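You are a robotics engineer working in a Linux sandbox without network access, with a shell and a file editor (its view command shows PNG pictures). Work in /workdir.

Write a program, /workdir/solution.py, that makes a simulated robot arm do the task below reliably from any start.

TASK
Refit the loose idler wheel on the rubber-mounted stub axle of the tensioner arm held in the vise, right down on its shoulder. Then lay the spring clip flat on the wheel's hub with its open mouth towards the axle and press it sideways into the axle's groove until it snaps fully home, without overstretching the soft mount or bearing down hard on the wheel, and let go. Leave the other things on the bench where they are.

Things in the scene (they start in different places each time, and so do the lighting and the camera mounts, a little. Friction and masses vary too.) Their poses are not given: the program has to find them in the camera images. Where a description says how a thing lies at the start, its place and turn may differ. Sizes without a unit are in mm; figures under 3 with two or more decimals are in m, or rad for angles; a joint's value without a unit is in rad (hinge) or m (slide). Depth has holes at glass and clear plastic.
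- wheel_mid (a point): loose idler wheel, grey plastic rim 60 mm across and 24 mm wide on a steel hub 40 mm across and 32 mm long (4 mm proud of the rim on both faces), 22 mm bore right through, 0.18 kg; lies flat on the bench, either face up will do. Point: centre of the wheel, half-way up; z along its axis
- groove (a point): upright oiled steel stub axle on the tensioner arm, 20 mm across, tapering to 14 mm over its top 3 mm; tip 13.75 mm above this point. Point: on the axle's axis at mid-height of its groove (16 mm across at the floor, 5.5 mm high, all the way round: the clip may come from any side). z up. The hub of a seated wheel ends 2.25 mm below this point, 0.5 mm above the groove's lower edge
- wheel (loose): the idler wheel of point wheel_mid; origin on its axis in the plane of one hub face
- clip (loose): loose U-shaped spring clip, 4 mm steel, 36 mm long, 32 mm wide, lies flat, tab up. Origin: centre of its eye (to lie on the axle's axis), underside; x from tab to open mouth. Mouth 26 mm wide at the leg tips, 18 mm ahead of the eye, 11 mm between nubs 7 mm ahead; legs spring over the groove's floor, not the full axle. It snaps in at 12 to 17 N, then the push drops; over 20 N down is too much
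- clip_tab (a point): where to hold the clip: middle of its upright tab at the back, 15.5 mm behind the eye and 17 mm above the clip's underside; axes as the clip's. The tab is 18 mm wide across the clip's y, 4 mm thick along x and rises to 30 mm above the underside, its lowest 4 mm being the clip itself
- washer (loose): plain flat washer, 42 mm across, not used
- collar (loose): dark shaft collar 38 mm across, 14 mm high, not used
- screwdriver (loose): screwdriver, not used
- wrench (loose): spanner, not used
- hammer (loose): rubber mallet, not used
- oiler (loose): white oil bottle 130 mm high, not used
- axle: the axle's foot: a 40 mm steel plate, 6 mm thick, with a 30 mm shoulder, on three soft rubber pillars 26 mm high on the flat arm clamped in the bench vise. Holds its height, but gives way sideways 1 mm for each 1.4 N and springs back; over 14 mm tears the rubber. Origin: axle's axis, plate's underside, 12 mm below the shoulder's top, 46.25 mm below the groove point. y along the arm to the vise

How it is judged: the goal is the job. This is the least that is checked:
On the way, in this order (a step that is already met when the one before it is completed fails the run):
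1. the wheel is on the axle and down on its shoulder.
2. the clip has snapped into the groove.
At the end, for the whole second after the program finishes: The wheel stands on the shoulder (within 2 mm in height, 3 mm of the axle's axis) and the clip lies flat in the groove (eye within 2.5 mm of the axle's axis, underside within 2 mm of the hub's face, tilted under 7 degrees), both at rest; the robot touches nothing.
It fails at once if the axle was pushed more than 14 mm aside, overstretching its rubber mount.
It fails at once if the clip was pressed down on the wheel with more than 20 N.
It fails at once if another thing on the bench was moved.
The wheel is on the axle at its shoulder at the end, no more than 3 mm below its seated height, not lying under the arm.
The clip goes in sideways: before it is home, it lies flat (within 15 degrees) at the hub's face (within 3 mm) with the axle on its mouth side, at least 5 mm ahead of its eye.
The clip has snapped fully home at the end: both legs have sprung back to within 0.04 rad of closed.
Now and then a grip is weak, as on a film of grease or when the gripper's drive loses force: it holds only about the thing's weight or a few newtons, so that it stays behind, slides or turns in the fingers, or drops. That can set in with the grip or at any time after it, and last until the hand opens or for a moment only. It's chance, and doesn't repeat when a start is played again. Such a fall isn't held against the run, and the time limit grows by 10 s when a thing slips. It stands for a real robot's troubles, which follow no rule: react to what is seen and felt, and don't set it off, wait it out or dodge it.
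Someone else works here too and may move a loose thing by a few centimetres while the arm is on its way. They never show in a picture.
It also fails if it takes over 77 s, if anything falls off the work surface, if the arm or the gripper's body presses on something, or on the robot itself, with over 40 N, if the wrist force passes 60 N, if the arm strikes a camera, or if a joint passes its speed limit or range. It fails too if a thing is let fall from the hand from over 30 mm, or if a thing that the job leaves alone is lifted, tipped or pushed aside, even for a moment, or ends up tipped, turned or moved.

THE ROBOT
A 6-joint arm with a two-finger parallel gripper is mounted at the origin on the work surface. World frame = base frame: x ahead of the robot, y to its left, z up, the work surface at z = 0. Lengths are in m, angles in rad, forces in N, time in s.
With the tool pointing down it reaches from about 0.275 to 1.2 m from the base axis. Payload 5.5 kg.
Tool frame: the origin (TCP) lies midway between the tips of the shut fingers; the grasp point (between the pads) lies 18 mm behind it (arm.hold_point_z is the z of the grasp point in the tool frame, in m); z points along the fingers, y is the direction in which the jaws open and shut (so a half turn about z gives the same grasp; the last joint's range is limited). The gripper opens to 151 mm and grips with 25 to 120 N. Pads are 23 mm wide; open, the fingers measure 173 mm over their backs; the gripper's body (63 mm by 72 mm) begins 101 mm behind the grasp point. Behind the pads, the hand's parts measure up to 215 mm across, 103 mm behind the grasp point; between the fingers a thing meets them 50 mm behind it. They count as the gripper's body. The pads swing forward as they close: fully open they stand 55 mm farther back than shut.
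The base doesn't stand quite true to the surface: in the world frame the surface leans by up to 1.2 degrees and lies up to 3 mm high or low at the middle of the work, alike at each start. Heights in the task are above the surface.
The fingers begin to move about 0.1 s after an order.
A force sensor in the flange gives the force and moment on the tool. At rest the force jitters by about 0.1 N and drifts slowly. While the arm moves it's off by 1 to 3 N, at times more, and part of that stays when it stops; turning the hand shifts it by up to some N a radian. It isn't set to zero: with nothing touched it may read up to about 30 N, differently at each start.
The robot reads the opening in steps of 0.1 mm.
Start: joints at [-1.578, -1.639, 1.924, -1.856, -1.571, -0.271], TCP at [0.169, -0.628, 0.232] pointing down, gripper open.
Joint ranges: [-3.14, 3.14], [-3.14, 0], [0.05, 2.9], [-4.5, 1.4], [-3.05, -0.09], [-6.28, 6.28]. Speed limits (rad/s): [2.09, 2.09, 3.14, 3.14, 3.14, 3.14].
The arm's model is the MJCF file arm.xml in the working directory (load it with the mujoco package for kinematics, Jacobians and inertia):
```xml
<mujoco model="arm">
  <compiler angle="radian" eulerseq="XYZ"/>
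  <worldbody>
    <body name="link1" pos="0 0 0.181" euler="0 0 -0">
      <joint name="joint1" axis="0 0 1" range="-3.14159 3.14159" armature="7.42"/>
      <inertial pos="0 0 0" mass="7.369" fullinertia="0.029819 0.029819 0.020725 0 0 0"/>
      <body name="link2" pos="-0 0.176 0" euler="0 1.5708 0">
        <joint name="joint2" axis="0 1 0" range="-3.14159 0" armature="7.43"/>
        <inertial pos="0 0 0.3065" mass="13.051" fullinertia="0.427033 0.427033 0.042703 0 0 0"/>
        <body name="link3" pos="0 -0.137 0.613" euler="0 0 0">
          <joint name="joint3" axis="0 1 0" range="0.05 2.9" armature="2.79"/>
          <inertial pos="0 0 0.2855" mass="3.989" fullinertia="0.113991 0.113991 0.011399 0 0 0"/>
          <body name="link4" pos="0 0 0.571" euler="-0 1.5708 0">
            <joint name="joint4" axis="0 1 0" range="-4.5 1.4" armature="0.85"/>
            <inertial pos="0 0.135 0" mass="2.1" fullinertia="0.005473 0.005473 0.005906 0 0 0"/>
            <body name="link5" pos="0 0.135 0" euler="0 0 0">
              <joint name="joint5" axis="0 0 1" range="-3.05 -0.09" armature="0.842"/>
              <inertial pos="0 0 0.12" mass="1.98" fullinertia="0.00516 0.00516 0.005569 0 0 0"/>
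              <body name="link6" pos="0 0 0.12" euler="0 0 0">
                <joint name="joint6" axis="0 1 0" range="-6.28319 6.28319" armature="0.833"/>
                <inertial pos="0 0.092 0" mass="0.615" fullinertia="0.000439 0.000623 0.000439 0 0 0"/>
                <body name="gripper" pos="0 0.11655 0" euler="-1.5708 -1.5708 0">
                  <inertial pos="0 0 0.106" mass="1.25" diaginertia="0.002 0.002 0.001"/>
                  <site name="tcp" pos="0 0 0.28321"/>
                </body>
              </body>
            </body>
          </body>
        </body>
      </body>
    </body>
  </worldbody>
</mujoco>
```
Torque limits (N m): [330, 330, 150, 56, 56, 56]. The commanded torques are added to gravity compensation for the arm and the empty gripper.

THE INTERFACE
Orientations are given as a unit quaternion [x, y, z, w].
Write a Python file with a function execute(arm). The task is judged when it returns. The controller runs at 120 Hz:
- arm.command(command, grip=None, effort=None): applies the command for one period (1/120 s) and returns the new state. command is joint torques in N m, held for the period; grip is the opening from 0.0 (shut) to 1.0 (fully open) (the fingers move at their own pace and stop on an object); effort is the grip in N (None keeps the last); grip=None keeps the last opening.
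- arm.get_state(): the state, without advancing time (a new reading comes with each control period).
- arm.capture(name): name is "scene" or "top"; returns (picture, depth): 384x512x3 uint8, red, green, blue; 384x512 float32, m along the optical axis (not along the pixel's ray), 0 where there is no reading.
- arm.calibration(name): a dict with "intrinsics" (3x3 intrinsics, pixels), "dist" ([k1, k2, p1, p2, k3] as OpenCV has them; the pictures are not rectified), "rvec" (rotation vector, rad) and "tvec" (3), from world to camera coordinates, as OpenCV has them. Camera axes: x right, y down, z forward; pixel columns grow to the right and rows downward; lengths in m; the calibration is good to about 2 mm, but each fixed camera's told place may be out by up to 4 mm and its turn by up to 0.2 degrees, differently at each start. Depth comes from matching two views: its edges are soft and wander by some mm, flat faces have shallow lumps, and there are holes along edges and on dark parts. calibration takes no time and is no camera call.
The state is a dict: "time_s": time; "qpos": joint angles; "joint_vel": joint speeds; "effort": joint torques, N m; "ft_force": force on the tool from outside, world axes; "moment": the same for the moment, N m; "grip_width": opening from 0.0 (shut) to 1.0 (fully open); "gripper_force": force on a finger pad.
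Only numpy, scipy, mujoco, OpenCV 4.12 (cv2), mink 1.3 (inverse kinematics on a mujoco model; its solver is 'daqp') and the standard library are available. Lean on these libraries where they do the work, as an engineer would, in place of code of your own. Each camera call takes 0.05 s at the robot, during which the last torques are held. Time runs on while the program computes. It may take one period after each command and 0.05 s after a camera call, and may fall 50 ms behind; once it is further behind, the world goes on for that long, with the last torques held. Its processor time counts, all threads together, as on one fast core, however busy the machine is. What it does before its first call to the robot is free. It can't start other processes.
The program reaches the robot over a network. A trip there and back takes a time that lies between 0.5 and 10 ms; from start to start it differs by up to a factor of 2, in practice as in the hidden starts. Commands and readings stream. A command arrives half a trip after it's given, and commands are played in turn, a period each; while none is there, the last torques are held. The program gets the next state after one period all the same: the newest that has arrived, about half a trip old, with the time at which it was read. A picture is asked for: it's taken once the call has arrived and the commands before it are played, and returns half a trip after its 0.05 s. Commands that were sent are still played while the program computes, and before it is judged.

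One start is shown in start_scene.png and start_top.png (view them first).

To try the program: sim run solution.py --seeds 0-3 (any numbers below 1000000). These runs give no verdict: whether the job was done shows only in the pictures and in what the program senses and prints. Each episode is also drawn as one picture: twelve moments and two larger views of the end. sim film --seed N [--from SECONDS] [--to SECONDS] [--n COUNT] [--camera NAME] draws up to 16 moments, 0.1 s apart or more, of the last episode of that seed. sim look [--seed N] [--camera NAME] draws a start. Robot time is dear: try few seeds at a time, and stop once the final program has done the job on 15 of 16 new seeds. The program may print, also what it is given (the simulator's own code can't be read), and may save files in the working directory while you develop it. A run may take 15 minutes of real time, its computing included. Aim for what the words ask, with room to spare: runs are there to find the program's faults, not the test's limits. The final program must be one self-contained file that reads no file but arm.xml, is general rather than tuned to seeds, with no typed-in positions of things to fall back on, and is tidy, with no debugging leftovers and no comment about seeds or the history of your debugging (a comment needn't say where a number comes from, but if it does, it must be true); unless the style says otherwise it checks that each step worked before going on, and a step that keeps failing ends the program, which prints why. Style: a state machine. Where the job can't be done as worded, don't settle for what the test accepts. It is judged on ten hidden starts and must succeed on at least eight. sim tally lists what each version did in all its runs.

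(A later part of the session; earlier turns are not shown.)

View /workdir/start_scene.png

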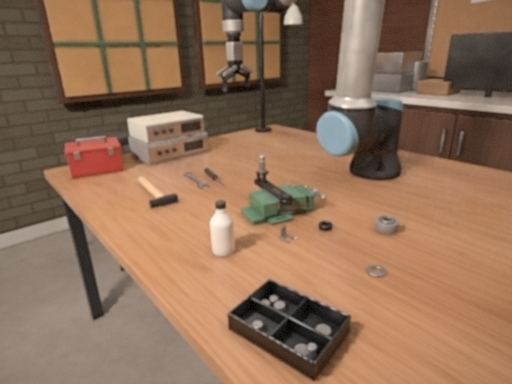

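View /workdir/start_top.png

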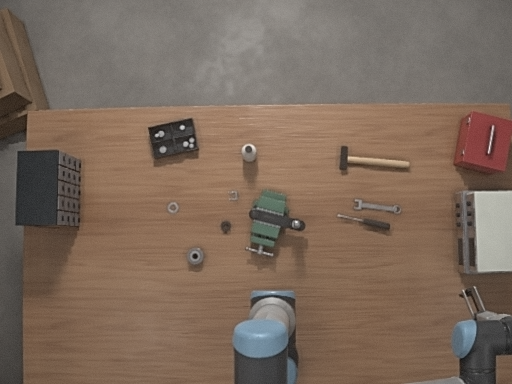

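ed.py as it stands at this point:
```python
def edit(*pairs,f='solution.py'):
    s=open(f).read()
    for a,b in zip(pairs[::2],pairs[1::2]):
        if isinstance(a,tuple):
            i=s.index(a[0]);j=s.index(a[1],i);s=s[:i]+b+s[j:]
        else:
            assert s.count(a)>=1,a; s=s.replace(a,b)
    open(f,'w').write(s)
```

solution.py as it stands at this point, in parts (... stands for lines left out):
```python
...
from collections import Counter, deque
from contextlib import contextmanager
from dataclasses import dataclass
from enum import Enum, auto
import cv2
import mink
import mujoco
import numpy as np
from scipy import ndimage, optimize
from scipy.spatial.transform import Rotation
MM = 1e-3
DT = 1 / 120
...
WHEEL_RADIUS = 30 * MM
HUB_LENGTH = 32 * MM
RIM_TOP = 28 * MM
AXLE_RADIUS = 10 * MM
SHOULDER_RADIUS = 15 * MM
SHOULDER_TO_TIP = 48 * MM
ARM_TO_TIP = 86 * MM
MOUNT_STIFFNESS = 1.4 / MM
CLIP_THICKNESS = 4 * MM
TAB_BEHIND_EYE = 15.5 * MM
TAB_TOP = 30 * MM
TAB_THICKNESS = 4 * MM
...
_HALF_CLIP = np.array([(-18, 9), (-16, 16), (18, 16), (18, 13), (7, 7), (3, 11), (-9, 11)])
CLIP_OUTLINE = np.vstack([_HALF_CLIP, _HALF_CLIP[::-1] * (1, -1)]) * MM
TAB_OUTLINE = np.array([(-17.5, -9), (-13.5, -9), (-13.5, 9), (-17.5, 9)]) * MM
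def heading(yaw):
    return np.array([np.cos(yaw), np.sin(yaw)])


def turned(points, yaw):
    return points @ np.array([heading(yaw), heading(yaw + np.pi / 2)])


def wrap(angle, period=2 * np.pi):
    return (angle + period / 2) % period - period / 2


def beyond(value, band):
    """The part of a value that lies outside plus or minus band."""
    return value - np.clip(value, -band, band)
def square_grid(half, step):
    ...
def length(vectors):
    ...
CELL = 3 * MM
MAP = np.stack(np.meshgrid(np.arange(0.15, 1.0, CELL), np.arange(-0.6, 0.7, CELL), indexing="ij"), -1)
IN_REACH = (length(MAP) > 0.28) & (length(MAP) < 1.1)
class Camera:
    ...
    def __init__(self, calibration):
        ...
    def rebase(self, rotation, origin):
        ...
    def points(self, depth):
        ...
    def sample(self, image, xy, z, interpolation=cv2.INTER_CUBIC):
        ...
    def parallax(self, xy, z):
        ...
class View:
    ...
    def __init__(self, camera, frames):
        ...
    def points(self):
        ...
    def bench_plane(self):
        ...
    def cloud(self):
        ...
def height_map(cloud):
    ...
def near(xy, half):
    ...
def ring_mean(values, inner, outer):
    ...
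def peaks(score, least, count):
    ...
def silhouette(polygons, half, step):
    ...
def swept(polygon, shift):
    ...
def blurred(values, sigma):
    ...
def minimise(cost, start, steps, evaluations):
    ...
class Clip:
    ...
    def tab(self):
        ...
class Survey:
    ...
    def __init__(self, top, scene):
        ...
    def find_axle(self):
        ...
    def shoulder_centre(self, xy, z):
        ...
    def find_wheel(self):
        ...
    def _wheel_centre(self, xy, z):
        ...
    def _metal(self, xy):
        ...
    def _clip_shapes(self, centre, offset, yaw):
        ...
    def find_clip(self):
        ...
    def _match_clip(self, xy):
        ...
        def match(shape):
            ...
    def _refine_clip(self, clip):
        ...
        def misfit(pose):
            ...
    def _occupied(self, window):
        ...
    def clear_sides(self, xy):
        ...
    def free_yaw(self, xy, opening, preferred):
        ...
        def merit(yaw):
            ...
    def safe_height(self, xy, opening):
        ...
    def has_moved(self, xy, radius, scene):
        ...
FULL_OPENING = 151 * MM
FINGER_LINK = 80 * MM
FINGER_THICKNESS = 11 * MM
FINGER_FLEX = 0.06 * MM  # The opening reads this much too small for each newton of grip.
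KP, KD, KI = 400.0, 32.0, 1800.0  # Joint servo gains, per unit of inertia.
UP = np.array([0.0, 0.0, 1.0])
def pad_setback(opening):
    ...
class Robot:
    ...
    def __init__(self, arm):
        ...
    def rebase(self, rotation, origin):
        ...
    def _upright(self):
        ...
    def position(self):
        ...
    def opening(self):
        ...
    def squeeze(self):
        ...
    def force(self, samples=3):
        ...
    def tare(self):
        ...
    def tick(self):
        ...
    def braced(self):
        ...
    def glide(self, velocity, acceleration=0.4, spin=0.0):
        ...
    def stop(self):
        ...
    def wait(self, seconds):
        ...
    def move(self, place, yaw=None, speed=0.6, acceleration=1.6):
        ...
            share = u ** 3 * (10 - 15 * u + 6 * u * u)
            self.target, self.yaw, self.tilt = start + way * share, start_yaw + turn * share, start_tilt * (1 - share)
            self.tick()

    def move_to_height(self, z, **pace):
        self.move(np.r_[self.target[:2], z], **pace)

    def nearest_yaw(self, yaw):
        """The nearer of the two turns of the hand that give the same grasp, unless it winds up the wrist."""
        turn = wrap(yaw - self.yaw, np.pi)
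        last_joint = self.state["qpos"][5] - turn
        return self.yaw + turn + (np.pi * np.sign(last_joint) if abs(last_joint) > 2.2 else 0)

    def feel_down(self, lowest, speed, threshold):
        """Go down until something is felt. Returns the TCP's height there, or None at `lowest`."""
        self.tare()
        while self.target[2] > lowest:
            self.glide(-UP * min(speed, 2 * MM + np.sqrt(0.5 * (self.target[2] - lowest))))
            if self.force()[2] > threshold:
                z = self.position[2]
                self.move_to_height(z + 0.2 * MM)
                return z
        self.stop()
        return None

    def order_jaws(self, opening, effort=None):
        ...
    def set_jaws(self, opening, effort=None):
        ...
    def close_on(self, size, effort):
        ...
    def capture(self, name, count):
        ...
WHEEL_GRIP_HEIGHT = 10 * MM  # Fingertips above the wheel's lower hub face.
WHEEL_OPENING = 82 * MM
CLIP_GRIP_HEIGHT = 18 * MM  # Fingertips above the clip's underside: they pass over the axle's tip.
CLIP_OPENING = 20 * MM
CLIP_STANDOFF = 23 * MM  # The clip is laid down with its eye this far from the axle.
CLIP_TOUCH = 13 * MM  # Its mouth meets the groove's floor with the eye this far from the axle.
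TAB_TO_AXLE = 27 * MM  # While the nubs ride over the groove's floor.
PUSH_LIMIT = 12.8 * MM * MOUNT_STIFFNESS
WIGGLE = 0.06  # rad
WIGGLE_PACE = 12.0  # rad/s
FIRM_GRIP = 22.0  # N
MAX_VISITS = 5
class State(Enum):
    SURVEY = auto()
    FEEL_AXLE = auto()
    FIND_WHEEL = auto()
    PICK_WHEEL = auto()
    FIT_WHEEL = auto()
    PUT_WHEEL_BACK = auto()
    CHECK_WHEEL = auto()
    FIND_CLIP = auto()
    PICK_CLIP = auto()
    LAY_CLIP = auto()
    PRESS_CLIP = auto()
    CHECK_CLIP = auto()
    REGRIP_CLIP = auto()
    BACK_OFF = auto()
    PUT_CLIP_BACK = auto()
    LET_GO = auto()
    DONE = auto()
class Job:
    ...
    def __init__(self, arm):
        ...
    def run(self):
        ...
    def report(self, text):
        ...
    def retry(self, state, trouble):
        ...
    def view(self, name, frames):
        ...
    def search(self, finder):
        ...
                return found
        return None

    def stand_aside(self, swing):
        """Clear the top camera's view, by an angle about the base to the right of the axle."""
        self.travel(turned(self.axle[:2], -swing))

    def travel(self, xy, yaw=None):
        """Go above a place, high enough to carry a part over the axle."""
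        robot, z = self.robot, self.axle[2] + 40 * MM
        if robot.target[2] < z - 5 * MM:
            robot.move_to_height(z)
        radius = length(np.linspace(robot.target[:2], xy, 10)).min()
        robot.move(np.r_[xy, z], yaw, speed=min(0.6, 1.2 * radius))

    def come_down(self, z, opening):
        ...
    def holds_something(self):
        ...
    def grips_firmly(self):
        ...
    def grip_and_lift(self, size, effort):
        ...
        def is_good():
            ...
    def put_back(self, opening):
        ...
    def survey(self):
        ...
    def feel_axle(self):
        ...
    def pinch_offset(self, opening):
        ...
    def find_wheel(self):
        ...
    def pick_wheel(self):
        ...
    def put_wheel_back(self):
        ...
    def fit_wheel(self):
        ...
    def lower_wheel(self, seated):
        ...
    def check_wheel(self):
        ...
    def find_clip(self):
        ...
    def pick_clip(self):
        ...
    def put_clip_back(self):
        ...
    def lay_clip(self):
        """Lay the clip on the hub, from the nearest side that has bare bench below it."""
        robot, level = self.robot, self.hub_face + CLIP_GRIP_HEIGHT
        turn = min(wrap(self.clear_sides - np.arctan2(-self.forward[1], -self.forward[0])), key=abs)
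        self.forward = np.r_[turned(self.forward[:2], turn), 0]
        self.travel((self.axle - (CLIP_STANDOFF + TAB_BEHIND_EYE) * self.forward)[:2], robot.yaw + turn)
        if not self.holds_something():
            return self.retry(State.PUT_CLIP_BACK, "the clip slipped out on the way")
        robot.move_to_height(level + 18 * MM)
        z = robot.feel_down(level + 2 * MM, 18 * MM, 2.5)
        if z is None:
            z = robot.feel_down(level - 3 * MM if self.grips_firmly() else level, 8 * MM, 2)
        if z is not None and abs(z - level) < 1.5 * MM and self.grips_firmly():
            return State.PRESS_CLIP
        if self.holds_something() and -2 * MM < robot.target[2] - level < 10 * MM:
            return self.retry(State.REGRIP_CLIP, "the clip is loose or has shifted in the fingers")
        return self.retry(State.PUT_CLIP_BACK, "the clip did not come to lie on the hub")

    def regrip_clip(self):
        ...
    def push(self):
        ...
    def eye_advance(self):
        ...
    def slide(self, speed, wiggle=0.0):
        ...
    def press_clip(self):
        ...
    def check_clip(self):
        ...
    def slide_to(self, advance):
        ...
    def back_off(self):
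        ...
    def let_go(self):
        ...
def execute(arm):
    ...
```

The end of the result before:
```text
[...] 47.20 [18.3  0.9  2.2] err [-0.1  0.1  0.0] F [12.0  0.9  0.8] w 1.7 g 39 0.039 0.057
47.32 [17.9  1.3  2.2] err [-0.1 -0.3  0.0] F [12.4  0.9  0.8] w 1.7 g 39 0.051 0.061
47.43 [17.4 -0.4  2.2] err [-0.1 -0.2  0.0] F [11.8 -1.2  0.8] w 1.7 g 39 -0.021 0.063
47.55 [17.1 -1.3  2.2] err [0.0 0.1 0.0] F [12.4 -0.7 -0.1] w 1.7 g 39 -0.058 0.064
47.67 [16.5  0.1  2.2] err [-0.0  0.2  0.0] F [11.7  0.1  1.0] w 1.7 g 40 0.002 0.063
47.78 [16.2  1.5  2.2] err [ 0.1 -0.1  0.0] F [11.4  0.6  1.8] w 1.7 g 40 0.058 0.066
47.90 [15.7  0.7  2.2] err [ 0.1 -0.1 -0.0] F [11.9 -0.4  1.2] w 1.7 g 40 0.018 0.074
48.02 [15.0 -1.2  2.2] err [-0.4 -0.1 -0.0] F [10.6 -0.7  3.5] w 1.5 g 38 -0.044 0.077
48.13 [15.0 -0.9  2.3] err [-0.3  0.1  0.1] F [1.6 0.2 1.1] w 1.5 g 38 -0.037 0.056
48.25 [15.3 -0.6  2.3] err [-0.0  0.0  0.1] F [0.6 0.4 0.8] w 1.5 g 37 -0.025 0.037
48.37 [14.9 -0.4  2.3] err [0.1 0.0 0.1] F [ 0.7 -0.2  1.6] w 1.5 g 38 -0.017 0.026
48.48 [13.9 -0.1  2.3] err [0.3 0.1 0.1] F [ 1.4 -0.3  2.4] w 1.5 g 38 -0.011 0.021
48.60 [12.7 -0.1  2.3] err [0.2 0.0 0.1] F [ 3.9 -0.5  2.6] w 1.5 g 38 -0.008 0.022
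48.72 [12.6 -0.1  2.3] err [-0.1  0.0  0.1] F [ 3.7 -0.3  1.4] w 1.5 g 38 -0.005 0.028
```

```bash
cd /workdir; python - <<'E'
from ed import edit
edit('self.travel(turned(self.axle[:2], -swing))','self.travel(turned(self.axle[:2], -swing), headroom=120 * MM if swing else 40 * MM)',
'def travel(self, xy, yaw=None):','def travel(self, xy, yaw=None, headroom=40 * MM):',
'robot, z = self.robot, self.axle[2] + 40 * MM','robot, z = self.robot, self.axle[2] + headroom',
'''        turn = min(wrap(self.clear_sides - np.arctan2(-self.forward[1], -self.forward[0])), key=abs)
''','''        turns = wrap(self.clear_sides - np.arctan2(-self.forward[1], -self.forward[0]))
        turn = robot.least_turn(np.r_[turns, turns - 2 * np.pi, turns + 2 * np.pi], 3.6)
''',('    def nearest_yaw','    def feel_down'),'''    def least_turn(self, turns, limit):
        """The smallest of some turns of the hand that leaves the last joint within a limit."""
        return min(turns[np.abs(self.state["qpos"][5] - turns) < limit], key=abs)

    def nearest_yaw(self, yaw):
        """The nearest yaw that gives the same grasp without winding up the wrist."""
        return self.yaw + self.least_turn(wrap(yaw - self.yaw) + np.pi * np.arange(-3, 4), 2.2)

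''','''def wrap(angle, period=2 * np.pi):
    return (angle + period / 2) % period - period / 2''','''def wrap(angle):
    return (angle + np.pi) % (2 * np.pi) - np.pi''')
E
sed -n '/^# -.* robot/,$p' solution.py; awk 'length>120' solution.py; python -c "import solution"
```

```text
# ---------------------------------------------------------------------------------------- robot

FULL_OPENING = 151 * MM
FINGER_LINK = 80 * MM
FINGER_THICKNESS = 11 * MM
FINGER_FLEX = 0.06 * MM  # The opening reads this much too small for each newton of grip.
KP, KD, KI = 400.0, 32.0, 1800.0  # Joint servo gains, per unit of inertia.
UP = np.array([0.0, 0.0, 1.0])


def pad_setback(opening):
    """How far the fingertips stand behind the TCP at this opening."""
    return FINGER_LINK - np.sqrt(FINGER_LINK ** 2 - (opening / 2) ** 2)


class Robot:
    """Servo for the downward pointing hand. Its yaw is the direction in which the jaws move.

    Places and forces are in a frame that is the world's at first and the bench's later.
    """

    def __init__(self, arm):
        self.arm = arm
        self.model = mujoco.MjModel.from_xml_path("arm.xml")
        self.model.opt.gravity[:] = 0  # The robot compensates it.
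        self.data = mujoco.MjData(self.model)
        self.reference = mink.Configuration(self.model)
        self.task = mink.FrameTask("tcp", "site", position_cost=1.0, orientation_cost=1.0)
        self.state = arm.get_state()
        self.reference.update(self.state["qpos"])
        self.joint_speed, self.integral = np.zeros(6), np.zeros(6)
        self.velocity, self.spin, self.force_zero = np.zeros(3), np.zeros(3), np.zeros(3)
        self.forces = deque([self.state["ft_force"]], maxlen=60)
        self.grip = self.effort = None
        self.is_braced, self.side_load = False, np.zeros(3)
        self.rebase(np.eye(3), np.zeros(3))

    def rebase(self, rotation, origin):
        self.frame, self.origin = rotation, origin
        pose = self.reference.get_transform_frame_to_world("tcp", "site")
        attitude = rotation.T @ pose.rotation().as_matrix()
        self.target = rotation.T @ (pose.translation() - origin)
        self.yaw = np.arctan2(attitude[1, 1], attitude[0, 1])
        self.tilt = Rotation.from_matrix(attitude @ self._upright().T).as_rotvec()

    def _upright(self):
        jaws = np.r_[heading(self.yaw), 0]
        return np.column_stack([np.cross(jaws, -UP), jaws, -UP])

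    @property
    def position(self):
        self.data.qpos[:] = self.state["qpos"]
        mujoco.mj_kinematics(self.model, self.data)
        return self.frame.T @ (self.data.site("tcp").xpos - self.origin)

    @property
    def opening(self):
        return self.state["grip_width"] * FULL_OPENING

    @property
    def squeeze(self):
        return self.state["gripper_force"]

    def force(self, samples=3):
        return self.frame.T @ (np.mean(list(self.forces)[-samples:], axis=0) - self.force_zero)

    def tare(self):
        self.wait(0.2)
        self.force_zero = np.mean(list(self.forces)[-18:], axis=0)

    def tick(self):
        """Track the target for one period."""
        attitude = self.frame @ Rotation.from_rotvec(self.tilt).as_matrix() @ self._upright()
        self.task.set_target(mink.SE3.from_rotation_and_translation(
            mink.SO3.from_matrix(attitude), self.frame @ self.target + self.origin))
        previous = self.reference.q
        speed = mink.solve_ik(self.reference, [self.task], DT, "daqp", damping=1e-8)
        self.reference.integrate_inplace(speed, DT)
        error = previous - self.state["qpos"]
        self.integral = np.clip(self.integral + error * DT, -0.005, 0.005)
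        self.data.qpos[:], self.data.qvel[:] = self.state["qpos"], speed
        self.data.qacc[:] = ((speed - self.joint_speed) / DT + KP * error
                             + KD * (self.joint_speed - self.state["joint_vel"]) + KI * self.integral)
        mujoco.mj_inverse(self.model, self.data)
        self.joint_speed = speed
        self.side_load += 0.6 * (self.force(1) * (1, 1, 0) * self.is_braced - self.side_load)
        jacobian = np.zeros((3, 6))
        mujoco.mj_jacSite(self.model, self.data, jacobian, None, self.data.site("tcp").id)
        torque = self.data.qfrc_inverse - jacobian.T @ self.frame @ self.side_load
        self.state = self.arm.command(torque, self.grip, self.effort)
        self.forces.append(self.state["ft_force"])

    @contextmanager
    def braced(self):
        """Cancel the side load felt since the last tare, so that the hand does not give way to it."""
        self.is_braced = True
        try:
            yield
        finally:
            self.is_braced = False

    def glide(self, velocity, acceleration=0.4, spin=0.0):
        """One period of motion, approaching a velocity and a rate of tilt."""
        change = velocity - self.velocity
        self.velocity = self.velocity + change * min(1, acceleration * DT / max(length(change), 1e-9))
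        self.spin = self.spin + 0.2 * (spin - self.spin)
        self.target, self.tilt = self.target + self.velocity * DT, self.tilt + self.spin * DT
        self.tick()

    def stop(self):
        while length(self.velocity) > 1e-6 or length(self.spin) > 3e-3:
            self.glide(np.zeros(3), 1.5)

    def wait(self, seconds):
        self.stop()
        for _ in range(round(seconds / DT)):
            self.tick()

    def move(self, place, yaw=None, speed=0.6, acceleration=1.6):
        """A straight, smooth move."""
        self.stop()
        start, start_yaw, start_tilt = self.target, self.yaw, self.tilt
        way, turn = place - start, 0 if yaw is None else yaw - start_yaw
        duration = max(0.2, np.sqrt(5 * length(start_tilt)), 1.875 * length(way) / speed, np.sqrt(5.8 * length(way) / acceleration),
                       1.875 * abs(turn) / (2.4 if length(way) < 0.05 else 1.4), np.sqrt(5.8 * abs(turn) / 8))
        for u in np.linspace(0, 1, int(duration / DT) + 2)[1:]:
            share = u ** 3 * (10 - 15 * u + 6 * u * u)
            self.target, self.yaw, self.tilt = start + way * share, start_yaw + turn * share, start_tilt * (1 - share)
            self.tick()

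    def move_to_height(self, z, **pace):
        self.move(np.r_[self.target[:2], z], **pace)

    def least_turn(self, turns, limit):
        """The smallest of some turns of the hand that leaves the last joint within a limit."""
        return min(turns[np.abs(self.state["qpos"][5] - turns) < limit], key=abs)

    def nearest_yaw(self, yaw):
        """The nearest yaw that gives the same grasp without winding up the wrist."""
        return self.yaw + self.least_turn(wrap(yaw - self.yaw) + np.pi * np.arange(-3, 4), 2.2)

    def feel_down(self, lowest, speed, threshold):
        """Go down until something is felt. Returns the TCP's height there, or None at `lowest`."""
        self.tare()
        while self.target[2] > lowest:
            self.glide(-UP * min(speed, 2 * MM + np.sqrt(0.5 * (self.target[2] - lowest))))
            if self.force()[2] > threshold:
                z = self.position[2]
                self.move_to_height(z + 0.2 * MM)
                return z
        self.stop()
        return None

    def order_jaws(self, opening, effort=None):
        self.grip, self.effort = opening / FULL_OPENING, effort

    def set_jaws(self, opening, effort=None):
        """Order an opening and wait until the fingers stand still."""
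        self.order_jaws(opening, effort)
        self.wait(0.2)
        for _ in range(25):
            before = self.opening
            self.wait(0.07)
            if abs(self.opening - before) < 0.15 * MM:
                break

    def close_on(self, size, effort):
        """Close gently on a thing of this size, then grip it."""
        for opening in np.arange(size + 12 * MM, size - 3 * MM, -40 * MM * DT):
            self.order_jaws(min(opening, self.opening), effort)
            self.tick()
        self.set_jaws(max(size - 20 * MM, 0), effort)

    def capture(self, name, count):
        """Some frames. The empty arm rests on its gravity compensation until the next tick."""
        self.wait(0.05)
        self.state = self.arm.command(np.zeros(6))
        return [self.arm.capture(name) for _ in range(count)]


# ------------------------------------------------------------------------------------------ job

WHEEL_GRIP_HEIGHT = 10 * MM  # Fingertips above the wheel's lower hub face.
WHEEL_OPENING = 82 * MM
CLIP_GRIP_HEIGHT = 18 * MM  # Fingertips above the clip's underside: they pass over the axle's tip.
CLIP_OPENING = 20 * MM
CLIP_STANDOFF = 23 * MM  # The clip is laid down with its eye this far from the axle.
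CLIP_TOUCH = 13 * MM  # Its mouth meets the groove's floor with the eye this far from the axle.
TAB_TO_AXLE = 27 * MM  # While the nubs ride over the groove's floor.
PUSH_LIMIT = 12.8 * MM * MOUNT_STIFFNESS
WIGGLE = 0.06  # rad
WIGGLE_PACE = 12.0  # rad/s
FIRM_GRIP = 22.0  # N
MAX_VISITS = 5


class State(Enum):
    SURVEY = auto()
    FEEL_AXLE = auto()
    FIND_WHEEL = auto()
    PICK_WHEEL = auto()
    FIT_WHEEL = auto()
    PUT_WHEEL_BACK = auto()
    CHECK_WHEEL = auto()
    FIND_CLIP = auto()
    PICK_CLIP = auto()
    LAY_CLIP = auto()
    PRESS_CLIP = auto()
    CHECK_CLIP = auto()
    REGRIP_CLIP = auto()
    BACK_OFF = auto()
    PUT_CLIP_BACK = auto()
    LET_GO = auto()
    DONE = auto()


class Job:
    """The state machine. Each state is the method of its name, which returns the next state."""

    def __init__(self, arm):
        self.calibrations = {name: arm.calibration(name) for name in ("top", "scene")}
        self.robot = Robot(arm)
        self.cameras = {}
        self.sight = None  # The latest Survey.
        self.axle = None  # Place of its tip.
        self.clear_sides = None
        self.hub_face = None  # Height on the seated wheel.
        self.wheel = self.clip = None  # As last seen on the bench.
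        self.picked_at = None
        self.forward = None  # Direction of the held clip's mouth.
        self.presses = 0  # With the present grasp.
        self.trouble = None

    def run(self):
        state, visits = State.SURVEY, Counter()
        while state is not State.DONE and visits[state] < MAX_VISITS:
            visits[state] += 1
            state = getattr(self, state.name.lower())()
        self.robot.wait(0.2)
        if state is State.DONE:
            self.report("done: the wheel is seated and the clip is home")
        else:
            self.report(f"giving up after {MAX_VISITS} tries at {state.name}: {self.trouble}")

    def report(self, text):
        print(f"{self.robot.state['time_s']:5.1f} s  {text}")

    def retry(self, state, trouble):
        self.trouble = trouble
        self.report(f"{trouble}; going to {state.name}")
        return state

    # Shared steps.

    def view(self, name, frames):
        return View(self.cameras[name], self.robot.capture(name, frames))

    def search(self, finder):
        """Look for a part from above the axle and, failing that, from farther aside."""
        for swing in (0, 0.7):
            self.stand_aside(swing)
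            self.sight = Survey(self.view("top", 3), self.view("scene", 3))
            found = finder(self.sight)
            if found is not None:
                return found
        return None

    def stand_aside(self, swing):
        """Clear the top camera's view, by an angle about the base to the right of the axle."""
        self.travel(turned(self.axle[:2], -swing), headroom=120 * MM if swing else 40 * MM)

    def travel(self, xy, yaw=None, headroom=40 * MM):
        """Go above a place, high enough to carry a part over the axle."""
        robot, z = self.robot, self.axle[2] + headroom
        if robot.target[2] < z - 5 * MM:
            robot.move_to_height(z)
        radius = length(np.linspace(robot.target[:2], xy, 10)).min()
        robot.move(np.r_[xy, z], yaw, speed=min(0.6, 1.2 * radius))

    def come_down(self, z, opening):
        """Lower the hand, by feel where it is near other things. Returns whether the way was free."""
        robot = self.robot
        safe = min(self.sight.safe_height(robot.target[:2], opening), robot.target[2])
        robot.move_to_height(max(z, safe))
        return safe <= z or robot.feel_down(z, 50 * MM, 4) is None

    def holds_something(self):
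        """Whether anything keeps the fingers from closing, however weakly it is gripped."""
        return self.robot.opening > self.robot.grip * FULL_OPENING + 0.7 * MM

    def grips_firmly(self):
        return self.robot.squeeze > FIRM_GRIP

    def grip_and_lift(self, size, effort):
        """Returns whether a part of this size came up in a firm grip."""
        robot = self.robot

        def is_good():
            error = robot.opening + FINGER_FLEX * robot.squeeze - size
            return self.grips_firmly() and abs(error) < 2 * MM + 0.05 * size

        self.picked_at = robot.target
        robot.close_on(size, effort)
        if is_good():
            robot.move_to_height(robot.target[2] + 20 * MM)
        return is_good()

    def put_back(self, opening):
        """Set the part down where it was picked, if it is still in the hand, and open."""
        robot = self.robot
        if self.holds_something() and length((robot.target - self.picked_at)[:2]) > MM:
            self.travel(self.picked_at[:2])
            robot.move_to_height(self.picked_at[2] + 25 * MM)
        if self.holds_something():
            robot.feel_down(self.picked_at[2], 25 * MM, 4)
        robot.set_jaws(opening)

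    # The axle.

    def survey(self):
        """Find the bench, work in its frame from here on, and find the axle."""
        self.cameras = {name: Camera(calibration) for name, calibration in self.calibrations.items()}
        top, scene = self.view("top", 4), self.view("scene", 2)
        a, b, c = (top.bench_plane() + scene.bench_plane()) / 2
        rotation = Rotation.from_rotvec([b, -a, 0]).as_matrix()
        for device in (self.robot, *self.cameras.values()):
            device.rebase(rotation, c * UP)
        self.sight = Survey(top, scene)
        self.axle = self.sight.find_axle()
        if self.axle is None:
            return self.retry(State.SURVEY, "the axle is not to be seen")
        self.clear_sides = self.sight.clear_sides(self.axle[:2])
        return State.FEEL_AXLE

    def feel_axle(self):
        """Pinch the axle from two sides and touch its tip."""
        robot, opening = self.robot, 50 * MM
        xy, z = self.axle[:2], self.axle[2] - 20 * MM
        robot.order_jaws(opening, 25)
        self.travel(xy)
        tip = None
        if robot.feel_down(z, 70 * MM, 4) is None:
            quarter_turn = np.copysign(np.pi / 2, robot.state["qpos"][5])
            xy = xy + self.pinch_offset(opening) * heading(robot.yaw)
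            for turn in (quarter_turn, -quarter_turn):
                robot.move(np.r_[xy, z], robot.yaw + turn)
                offset = self.pinch_offset(opening)
                xy = xy + offset * heading(robot.yaw)
                if abs(offset) < 9 * MM:  # Otherwise the pinch before caught the axle with the pads' edges.
                    break
            robot.move(np.r_[xy, self.axle[2] + 12 * MM])
            robot.set_jaws(0)
            tip = robot.feel_down(self.axle[2] - 12 * MM, 15 * MM, 2.5)
        if tip is None:
            self.stand_aside(0.7)
            return self.retry(State.SURVEY, "the axle was not felt where it was seen")
        self.cameras["top"].centre[:2] += xy - self.sight.shoulder_centre(self.axle[:2], tip - SHOULDER_TO_TIP)
        self.axle = np.r_[xy, tip]
        return State.FIND_WHEEL

    def pinch_offset(self, opening):
        """Close slowly until a pad bends the mount. Returns the axle's offset along the jaws."""
        robot, jaws = self.robot, heading(self.robot.yaw)
        robot.tare()
        with robot.braced():
            for order in np.arange(opening, 2 * AXLE_RADIUS - MM, -45 * MM * DT):
                robot.order_jaws(order)
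                robot.tick()
                if abs(robot.force()[:2] @ jaws) > 1.5:
                    break
            robot.wait(0.4)
            push = robot.force(18)[:2] @ jaws
            offset = push / MOUNT_STIFFNESS + np.sign(push) * max(robot.opening / 2 - AXLE_RADIUS, 0)
            robot.order_jaws(opening)
            robot.wait(0.2)
        return offset

    # The wheel.

    def find_wheel(self):
        self.robot.order_jaws(WHEEL_OPENING)
        self.wheel = self.search(Survey.find_wheel)
        if self.wheel is not None:
            return State.PICK_WHEEL
        # Once it has been in the hand, it may have slipped onto the axle.
        return self.retry(State.FIND_WHEEL if self.picked_at is None else State.CHECK_WHEEL,
                          "the wheel is not to be seen lying flat on the bench")

    def pick_wheel(self):
        robot = self.robot
        self.travel(self.wheel, robot.nearest_yaw(self.sight.free_yaw(self.wheel, WHEEL_OPENING, robot.yaw)))
        if not self.come_down(HUB_LENGTH + 20 * MM, WHEEL_OPENING):
            return self.retry(State.FIND_WHEEL, "something is in the way to the wheel")
        if self.sight.has_moved(self.wheel, 42 * MM, self.view("scene", 3)):
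            return self.retry(State.FIND_WHEEL, "the wheel has been moved")
        if robot.feel_down(WHEEL_GRIP_HEIGHT - pad_setback(2 * WHEEL_RADIUS), 50 * MM, 4) is not None:
            return self.retry(State.FIND_WHEEL, "the fingers came down on something")
        if not self.grip_and_lift(2 * WHEEL_RADIUS, 45):
            return self.retry(State.PUT_WHEEL_BACK, "no firm grip on the wheel")
        return State.FIT_WHEEL

    def put_wheel_back(self):
        self.put_back(WHEEL_OPENING)
        return State.FIND_WHEEL

    def fit_wheel(self):
        robot = self.robot
        seated = self.axle[2] - SHOULDER_TO_TIP + self.picked_at[2]
        self.travel(self.axle[:2])
        if not self.holds_something():
            return self.retry(State.FIND_WHEEL, "the wheel slipped out on the way")
        robot.move_to_height(seated + SHOULDER_TO_TIP + 16 * MM)
        # The jaws centre the wheel along their own direction, so a miss is most likely across it.
        for shift in np.array([0, 4, -4, 8, -8]) * MM:
            if shift:
                robot.move_to_height(max(robot.target[2], seated + SHOULDER_TO_TIP) + 5 * MM)
                robot.move(np.r_[self.axle[:2] + shift * heading(robot.yaw + np.pi / 2), robot.target[2]])
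            gap = self.lower_wheel(seated)
            if gap < 22 * MM or not self.holds_something():
                robot.set_jaws(WHEEL_OPENING)
                return State.CHECK_WHEEL
            self.report(f"the wheel stopped {gap / MM:.0f} mm above the shoulder")
        return self.retry(State.PUT_WHEEL_BACK, "the wheel does not go onto the axle")

    def lower_wheel(self, seated):
        """Lower the wheel, yielding sideways, until it stops. Returns its height above the seat."""
        robot = self.robot
        robot.tare()
        while robot.force()[2] < 8 and length(robot.force()[:2]) < 10 and robot.target[2] > seated - 8 * MM:
            gap, side = robot.target[2] - seated, robot.force()[:2]
            is_sliding = 9 * MM < gap < SHOULDER_TO_TIP - 8 * MM and self.grips_firmly()
            robot.glide(np.r_[4 * MM * beyond(side, 1), -40 * MM if is_sliding else -18 * MM])
        z = robot.position[2]
        robot.move_to_height(z)
        return z - seated

    def check_wheel(self):
        """Feel the hub's face on both sides of the axle, and press it down if it stands high."""
        robot, opening = self.robot, 28 * MM
        expected = self.axle[2] - SHOULDER_TO_TIP + HUB_LENGTH
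        start = expected + 6 * MM
        if length(robot.target[:2] - self.axle[:2]) > 12 * MM:
            self.travel(self.axle[:2])
        robot.move(np.r_[self.axle[:2], max(start, robot.target[2])])
        robot.set_jaws(opening, 25)
        if robot.opening > opening + 3 * MM:
            robot.set_jaws(WHEEL_OPENING)
            robot.move_to_height(robot.target[2] + HUB_LENGTH)
            return self.retry(State.CHECK_WHEEL, "the wheel hangs high on the axle")
        z = robot.feel_down(start, 40 * MM, 3) if robot.target[2] > start + MM else None
        if z is None:
            z = robot.feel_down(expected - 6 * MM, 15 * MM, 3)
        if z is None:
            return self.retry(State.FIND_WHEEL, "the wheel is not on the axle")
        self.hub_face = z + pad_setback(opening)
        if self.hub_face > expected + MM:
            robot.feel_down(expected - 2 * MM, 15 * MM, 15)
            return self.retry(State.CHECK_WHEEL, "the wheel is not down on its shoulder")
        self.report(f"the wheel is down, {(self.hub_face - expected) / MM:+.1f} mm from its seated height")
        return State.FIND_CLIP

    # The clip.

    def find_clip(self):
        self.clip = self.search(Survey.find_clip)
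        if self.clip is None:
            return self.retry(State.FIND_CLIP, "the clip is not to be seen lying flat on the bench")
        return State.PICK_CLIP

    def pick_clip(self):
        """Feel the top of the tab, then grip its broad faces, which squares the clip to the hand."""
        robot, clip = self.robot, self.clip
        robot.order_jaws(0, 25)
        self.travel(clip.tab, robot.nearest_yaw(clip.yaw))
        if not self.come_down(TAB_TOP + 12 * MM, 0):
            return self.retry(State.FIND_CLIP, "something is in the way to the clip")
        if self.sight.has_moved(clip.tab, 22 * MM, self.view("scene", 3)):
            return self.retry(State.FIND_CLIP, "the clip has been moved")
        top = robot.feel_down(TAB_TOP - 8 * MM, 12 * MM, 2)
        if top is None:
            return self.retry(State.FIND_CLIP, "the clip's tab was not felt")
        robot.move_to_height(top + 2 * MM)
        robot.set_jaws(CLIP_OPENING)
        if robot.feel_down(top - TAB_TOP + CLIP_GRIP_HEIGHT, 30 * MM, 3) is not None:
            return self.retry(State.FIND_CLIP, "the fingers came down on the clip")
        if not self.grip_and_lift(TAB_THICKNESS, 100):
            return self.retry(State.PUT_CLIP_BACK, "no firm grip on the clip")
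        self.forward = np.r_[heading(robot.yaw) * np.sign(np.cos(robot.yaw - clip.yaw)), 0]
        self.presses = 0
        return State.LAY_CLIP

    def put_clip_back(self):
        self.put_back(CLIP_OPENING)
        return State.FIND_CLIP

    def lay_clip(self):
        """Lay the clip on the hub, from the nearest side that has bare bench below it."""
        robot, level = self.robot, self.hub_face + CLIP_GRIP_HEIGHT
        turns = wrap(self.clear_sides - np.arctan2(-self.forward[1], -self.forward[0]))
        turn = robot.least_turn(np.r_[turns, turns - 2 * np.pi, turns + 2 * np.pi], 3.6)
        self.forward = np.r_[turned(self.forward[:2], turn), 0]
        self.travel((self.axle - (CLIP_STANDOFF + TAB_BEHIND_EYE) * self.forward)[:2], robot.yaw + turn)
        if not self.holds_something():
            return self.retry(State.PUT_CLIP_BACK, "the clip slipped out on the way")
        robot.move_to_height(level + 18 * MM)
        z = robot.feel_down(level + 2 * MM, 18 * MM, 2.5)
        if z is None:
            z = robot.feel_down(level - 3 * MM if self.grips_firmly() else level, 8 * MM, 2)
        if z is not None and abs(z - level) < 1.5 * MM and self.grips_firmly():
            return State.PRESS_CLIP
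        if self.holds_something() and -2 * MM < robot.target[2] - level < 10 * MM:
            return self.retry(State.REGRIP_CLIP, "the clip is loose or has shifted in the fingers")
        return self.retry(State.PUT_CLIP_BACK, "the clip did not come to lie on the hub")

    def regrip_clip(self):
        """Rest the clip on the wheel with its mouth in the groove, open the hand and grip anew."""
        robot = self.robot
        self.slide_to(-CLIP_TOUCH)
        if self.push() < -4:
            self.slide_to(0)
            return State.CHECK_CLIP
        if self.eye_advance() < -CLIP_TOUCH - 2 * MM:
            return self.retry(State.BACK_OFF, "the clip does not reach the groove")
        robot.set_jaws(CLIP_OPENING)
        robot.move_to_height(self.hub_face + CLIP_GRIP_HEIGHT)
        robot.tare()
        robot.close_on(TAB_THICKNESS, 100)
        if not self.holds_something():
            return self.retry(State.PUT_CLIP_BACK, "the clip has fallen off the wheel")
        if not self.grips_firmly():
            return self.retry(State.REGRIP_CLIP, "no firm grip on the clip")
        robot.move_to_height(robot.target[2] + 0.3 * MM)
        return State.PRESS_CLIP

    def push(self):
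        return -self.robot.force(4) @ self.forward

    def eye_advance(self):
        """How far the held clip's eye is past the axle's place of rest."""
        return (self.robot.position - self.axle) @ self.forward + TAB_BEHIND_EYE

    def slide(self, speed, wiggle=0.0):
        """One period of sliding the clip along the hub.

        The push pitches the clip nose down in the pads, where its legs would drag on the hub.
        The hand leans against that until the hub is unloaded, and yields to any side load.
        A wiggle about the axle breaks the nubs' friction, which lessens the push that is needed.
        """
        robot, across = self.robot, np.cross(self.forward, UP)
        side, load = robot.force(6) @ across, robot.force(6)[2]
        lean, twist = robot.tilt @ across, robot.tilt[2]
        most_lean = 0.01 + 0.007 * max(self.push(), 0)
        lean_rate = np.clip(0.07 * (load - 0.3), 5 * (-0.01 - lean), 5 * (most_lean - lean))
        twist_rate = wiggle * WIGGLE_PACE * np.cos(WIGGLE_PACE * robot.state["time_s"]) - 3 * twist
        with robot.braced():
            robot.glide(speed * self.forward + MM * beyond(load, 6) * UP
                        + (3 * MM * beyond(side, 0.3) + TAB_TO_AXLE * robot.spin[2]) * across,
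                        spin=np.clip(lean_rate, -0.3, 0.15) * across + twist_rate * UP)

    def press_clip(self):
        self.presses += 1
        peak = 0
        while self.push() < PUSH_LIMIT and self.eye_advance() < 3.5 * MM:
            if not self.grips_firmly():
                return self.retry(State.REGRIP_CLIP, "the grip on the clip gave way")
            peak = max(peak, self.push())
            if peak > 6 and self.push() < peak - 4:
                self.report(f"the push dropped after a peak of {peak:.1f} N")
                return State.CHECK_CLIP
            self.slide(12 * MM if peak < 8 else 4 * MM if peak < 14 else 2 * MM, WIGGLE if peak > 6 else 0)
        return self.retry(State.BACK_OFF, f"the clip did not snap in at {peak:.1f} N")

    def check_clip(self):
        """A clip that is home has the axle at its eye, and takes it along both ways."""
        for _ in range(40):
            self.slide(0)
        while self.push() < 4 and self.eye_advance() < 6 * MM:
            self.slide(10 * MM)
        axle_ahead = self.push() / MOUNT_STIFFNESS - self.eye_advance()
        if axle_ahead < 3 * MM and not self.grips_firmly():
            self.slide_to(0)
            self.robot.set_jaws(CLIP_OPENING)
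            self.robot.close_on(TAB_THICKNESS, 100)
        while self.push() > -3 and self.eye_advance() > -6 * MM:
            self.slide(-10 * MM)
        if axle_ahead > 3 * MM or self.push() > -3:
            return self.retry(State.BACK_OFF, "the clip does not hold on to the axle")
        return State.LET_GO

    def slide_to(self, advance):
        """Bring the clip's eye to a place, never adding to a load of more than a few newtons."""
        for _ in range(round((0.45 + abs(advance - self.eye_advance()) / (25 * MM)) / DT)):
            speed = np.clip(8 * (advance - self.eye_advance()), -25 * MM, 25 * MM)
            self.slide(speed if self.push() * np.sign(speed) < 5 else 0)

    def back_off(self):
        """Draw the clip away from the axle, unless it turns out to be caught on it."""
        while self.eye_advance() > -CLIP_STANDOFF:
            self.slide(-25 * MM)
            if self.push() < -6:
                self.slide_to(0)
                return State.CHECK_CLIP
        self.robot.wait(0.2)
        return State.LAY_CLIP if self.grips_firmly() and self.presses < 2 else State.PUT_CLIP_BACK

    def let_go(self):
        self.slide_to(0)
        self.robot.set_jaws(CLIP_OPENING)
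        if self.robot.opening < CLIP_OPENING - 3 * MM:
            return self.retry(State.LET_GO, "the fingers did not open")
        self.robot.move_to_height(self.axle[2] + 60 * MM)
        return State.DONE


def execute(arm):
    Job(arm).run()
        duration = max(0.2, np.sqrt(5 * length(start_tilt)), 1.875 * length(way) / speed, np.sqrt(5.8 * length(way) / acceleration),
```

```bash
cd /workdir; python - <<'E'
from ed import edit
edit(('        duration = max(0.2','        for u in'),'''        turn_speed = 2.4 if length(way) < 0.05 else 1.4  # On a long way the last joint also undoes the first's swing.
        duration = max(0.2, smooth_time(length(way), speed, 1.6), smooth_time(abs(turn), turn_speed, 8),
                       smooth_time(length(start_tilt), 0.5, 1.2))
''','speed=0.6, acceleration=1.6):','speed=0.6):','z, **pace):','z):','z], **pace)','z])',
'class Robot:','''def smooth_time(distance, speed, acceleration):
    """The least duration of a minimum-jerk move within these limits."""
    return max(1.875 * distance / speed, np.sqrt(5.8 * distance / acceleration))


class Robot:''')
E
awk 'length>120' solution.py; sim run solution.py --seeds 100-107 | grep -v drawn
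```

```text
seed 100: ran (43.77 s, 0.14 s of it while the program computed)
  peaks (forces smoothed over 0.04 s; joint_speed as a share of its limit): {'wrist_N': 12.53, 'joint_speed': 0.76}
  printed:
     24.2 s  the wheel is down, -0.1 mm from its seated height
     39.8 s  the push dropped after a peak of 13.6 N
     42.5 s  done: the wheel is seated and the clip is home
seed 101: ran (40.98 s, 0.09 s of it while the program computed)
  peaks (forces smoothed over 0.04 s; joint_speed as a share of its limit): {'wrist_N': 12.35, 'joint_speed': 0.76}
  printed:
     22.8 s  the wheel is down, -0.1 mm from its seated height
     37.0 s  the push dropped after a peak of 13.0 N
     39.7 s  done: the wheel is seated and the clip is home
seed 102: ran (47.5 s, 0.14 s of it while the program computed)
  peaks (forces smoothed over 0.04 s; joint_speed as a share of its limit): {'wrist_N': 11.66, 'joint_speed': 0.76}; upsets: ['wheel was moved 26 mm at 12.0 s']
  printed:
     13.4 s  the wheel has been moved; going to FIND_WHEEL
     29.7 s  the wheel is down, -0.1 mm from its seated height
     43.4 s  the push dropped after a peak of 12.0 N
     46.2 s  done: the wheel is seated and the clip is home
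seed 103: ran (50.14 s, 0.11 s of it while the program computed)
  peaks (forces smoothed over 0.04 s; joint_speed as a share of its limit): {'wrist_N': 12.65, 'joint_speed': 0.76}; upsets: ['wheel was moved 18 mm at 11.8 s']
  printed:
     13.3 s  the wheel has been moved; going to FIND_WHEEL
     30.1 s  the wheel is down, -0.1 mm from its seated height
     46.2 s  the push dropped after a peak of 12.9 N
     48.8 s  done: the wheel is seated and the clip is home
seed 104: ran (60.89 s, 0.33 s of it while the program computed)
  peaks (forces smoothed over 0.04 s; joint_speed as a share of its limit): {'wrist_N': 12.42, 'joint_speed': 0.76}
  printed:
     22.9 s  the wheel is down, -0.1 mm from its seated height
     30.4 s  no firm grip on the clip; going to PUT_CLIP_BACK
     39.8 s  no firm grip on the clip; going to PUT_CLIP_BACK
     56.9 s  the push dropped after a peak of 13.2 N
     59.6 s  done: the wheel is seated and the clip is home
seed 105: ran (46.73 s, 0.16 s of it while the program computed)
  peaks (forces smoothed over 0.04 s; joint_speed as a share of its limit): {'wrist_N': 12.51, 'joint_speed': 0.76}; upsets: ['wheel was moved 29 mm at 11.8 s']
  printed:
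     12.8 s  the wheel has been moved; going to FIND_WHEEL
     27.1 s  the wheel is down, -0.1 mm from its seated height
     42.7 s  the push dropped after a peak of 13.4 N
     45.4 s  done: the wheel is seated and the clip is home
seed 106: ran (41.11 s, 0.08 s of it while the program computed)
  peaks (forces smoothed over 0.04 s; joint_speed as a share of its limit): {'wrist_N': 12.79, 'joint_speed': 0.76}
  printed:
     23.1 s  the wheel is down, -0.1 mm from its seated height
     37.0 s  the push dropped after a peak of 14.0 N
     39.8 s  done: the wheel is seated and the clip is home
seed 107: ran (48.74 s, 0.1 s of it while the program computed)
  peaks (forces smoothed over 0.04 s; joint_speed as a share of its limit): {'wrist_N': 12.68, 'joint_speed': 0.76}
  printed:
     15.2 s  no firm grip on the wheel; going to PUT_WHEEL_BACK
     29.8 s  the wheel is down, -0.1 mm from its seated height
     44.8 s  the push dropped after a peak of 13.5 N
     47.4 s  done: the wheel is seated and the clip is home
8 run
```

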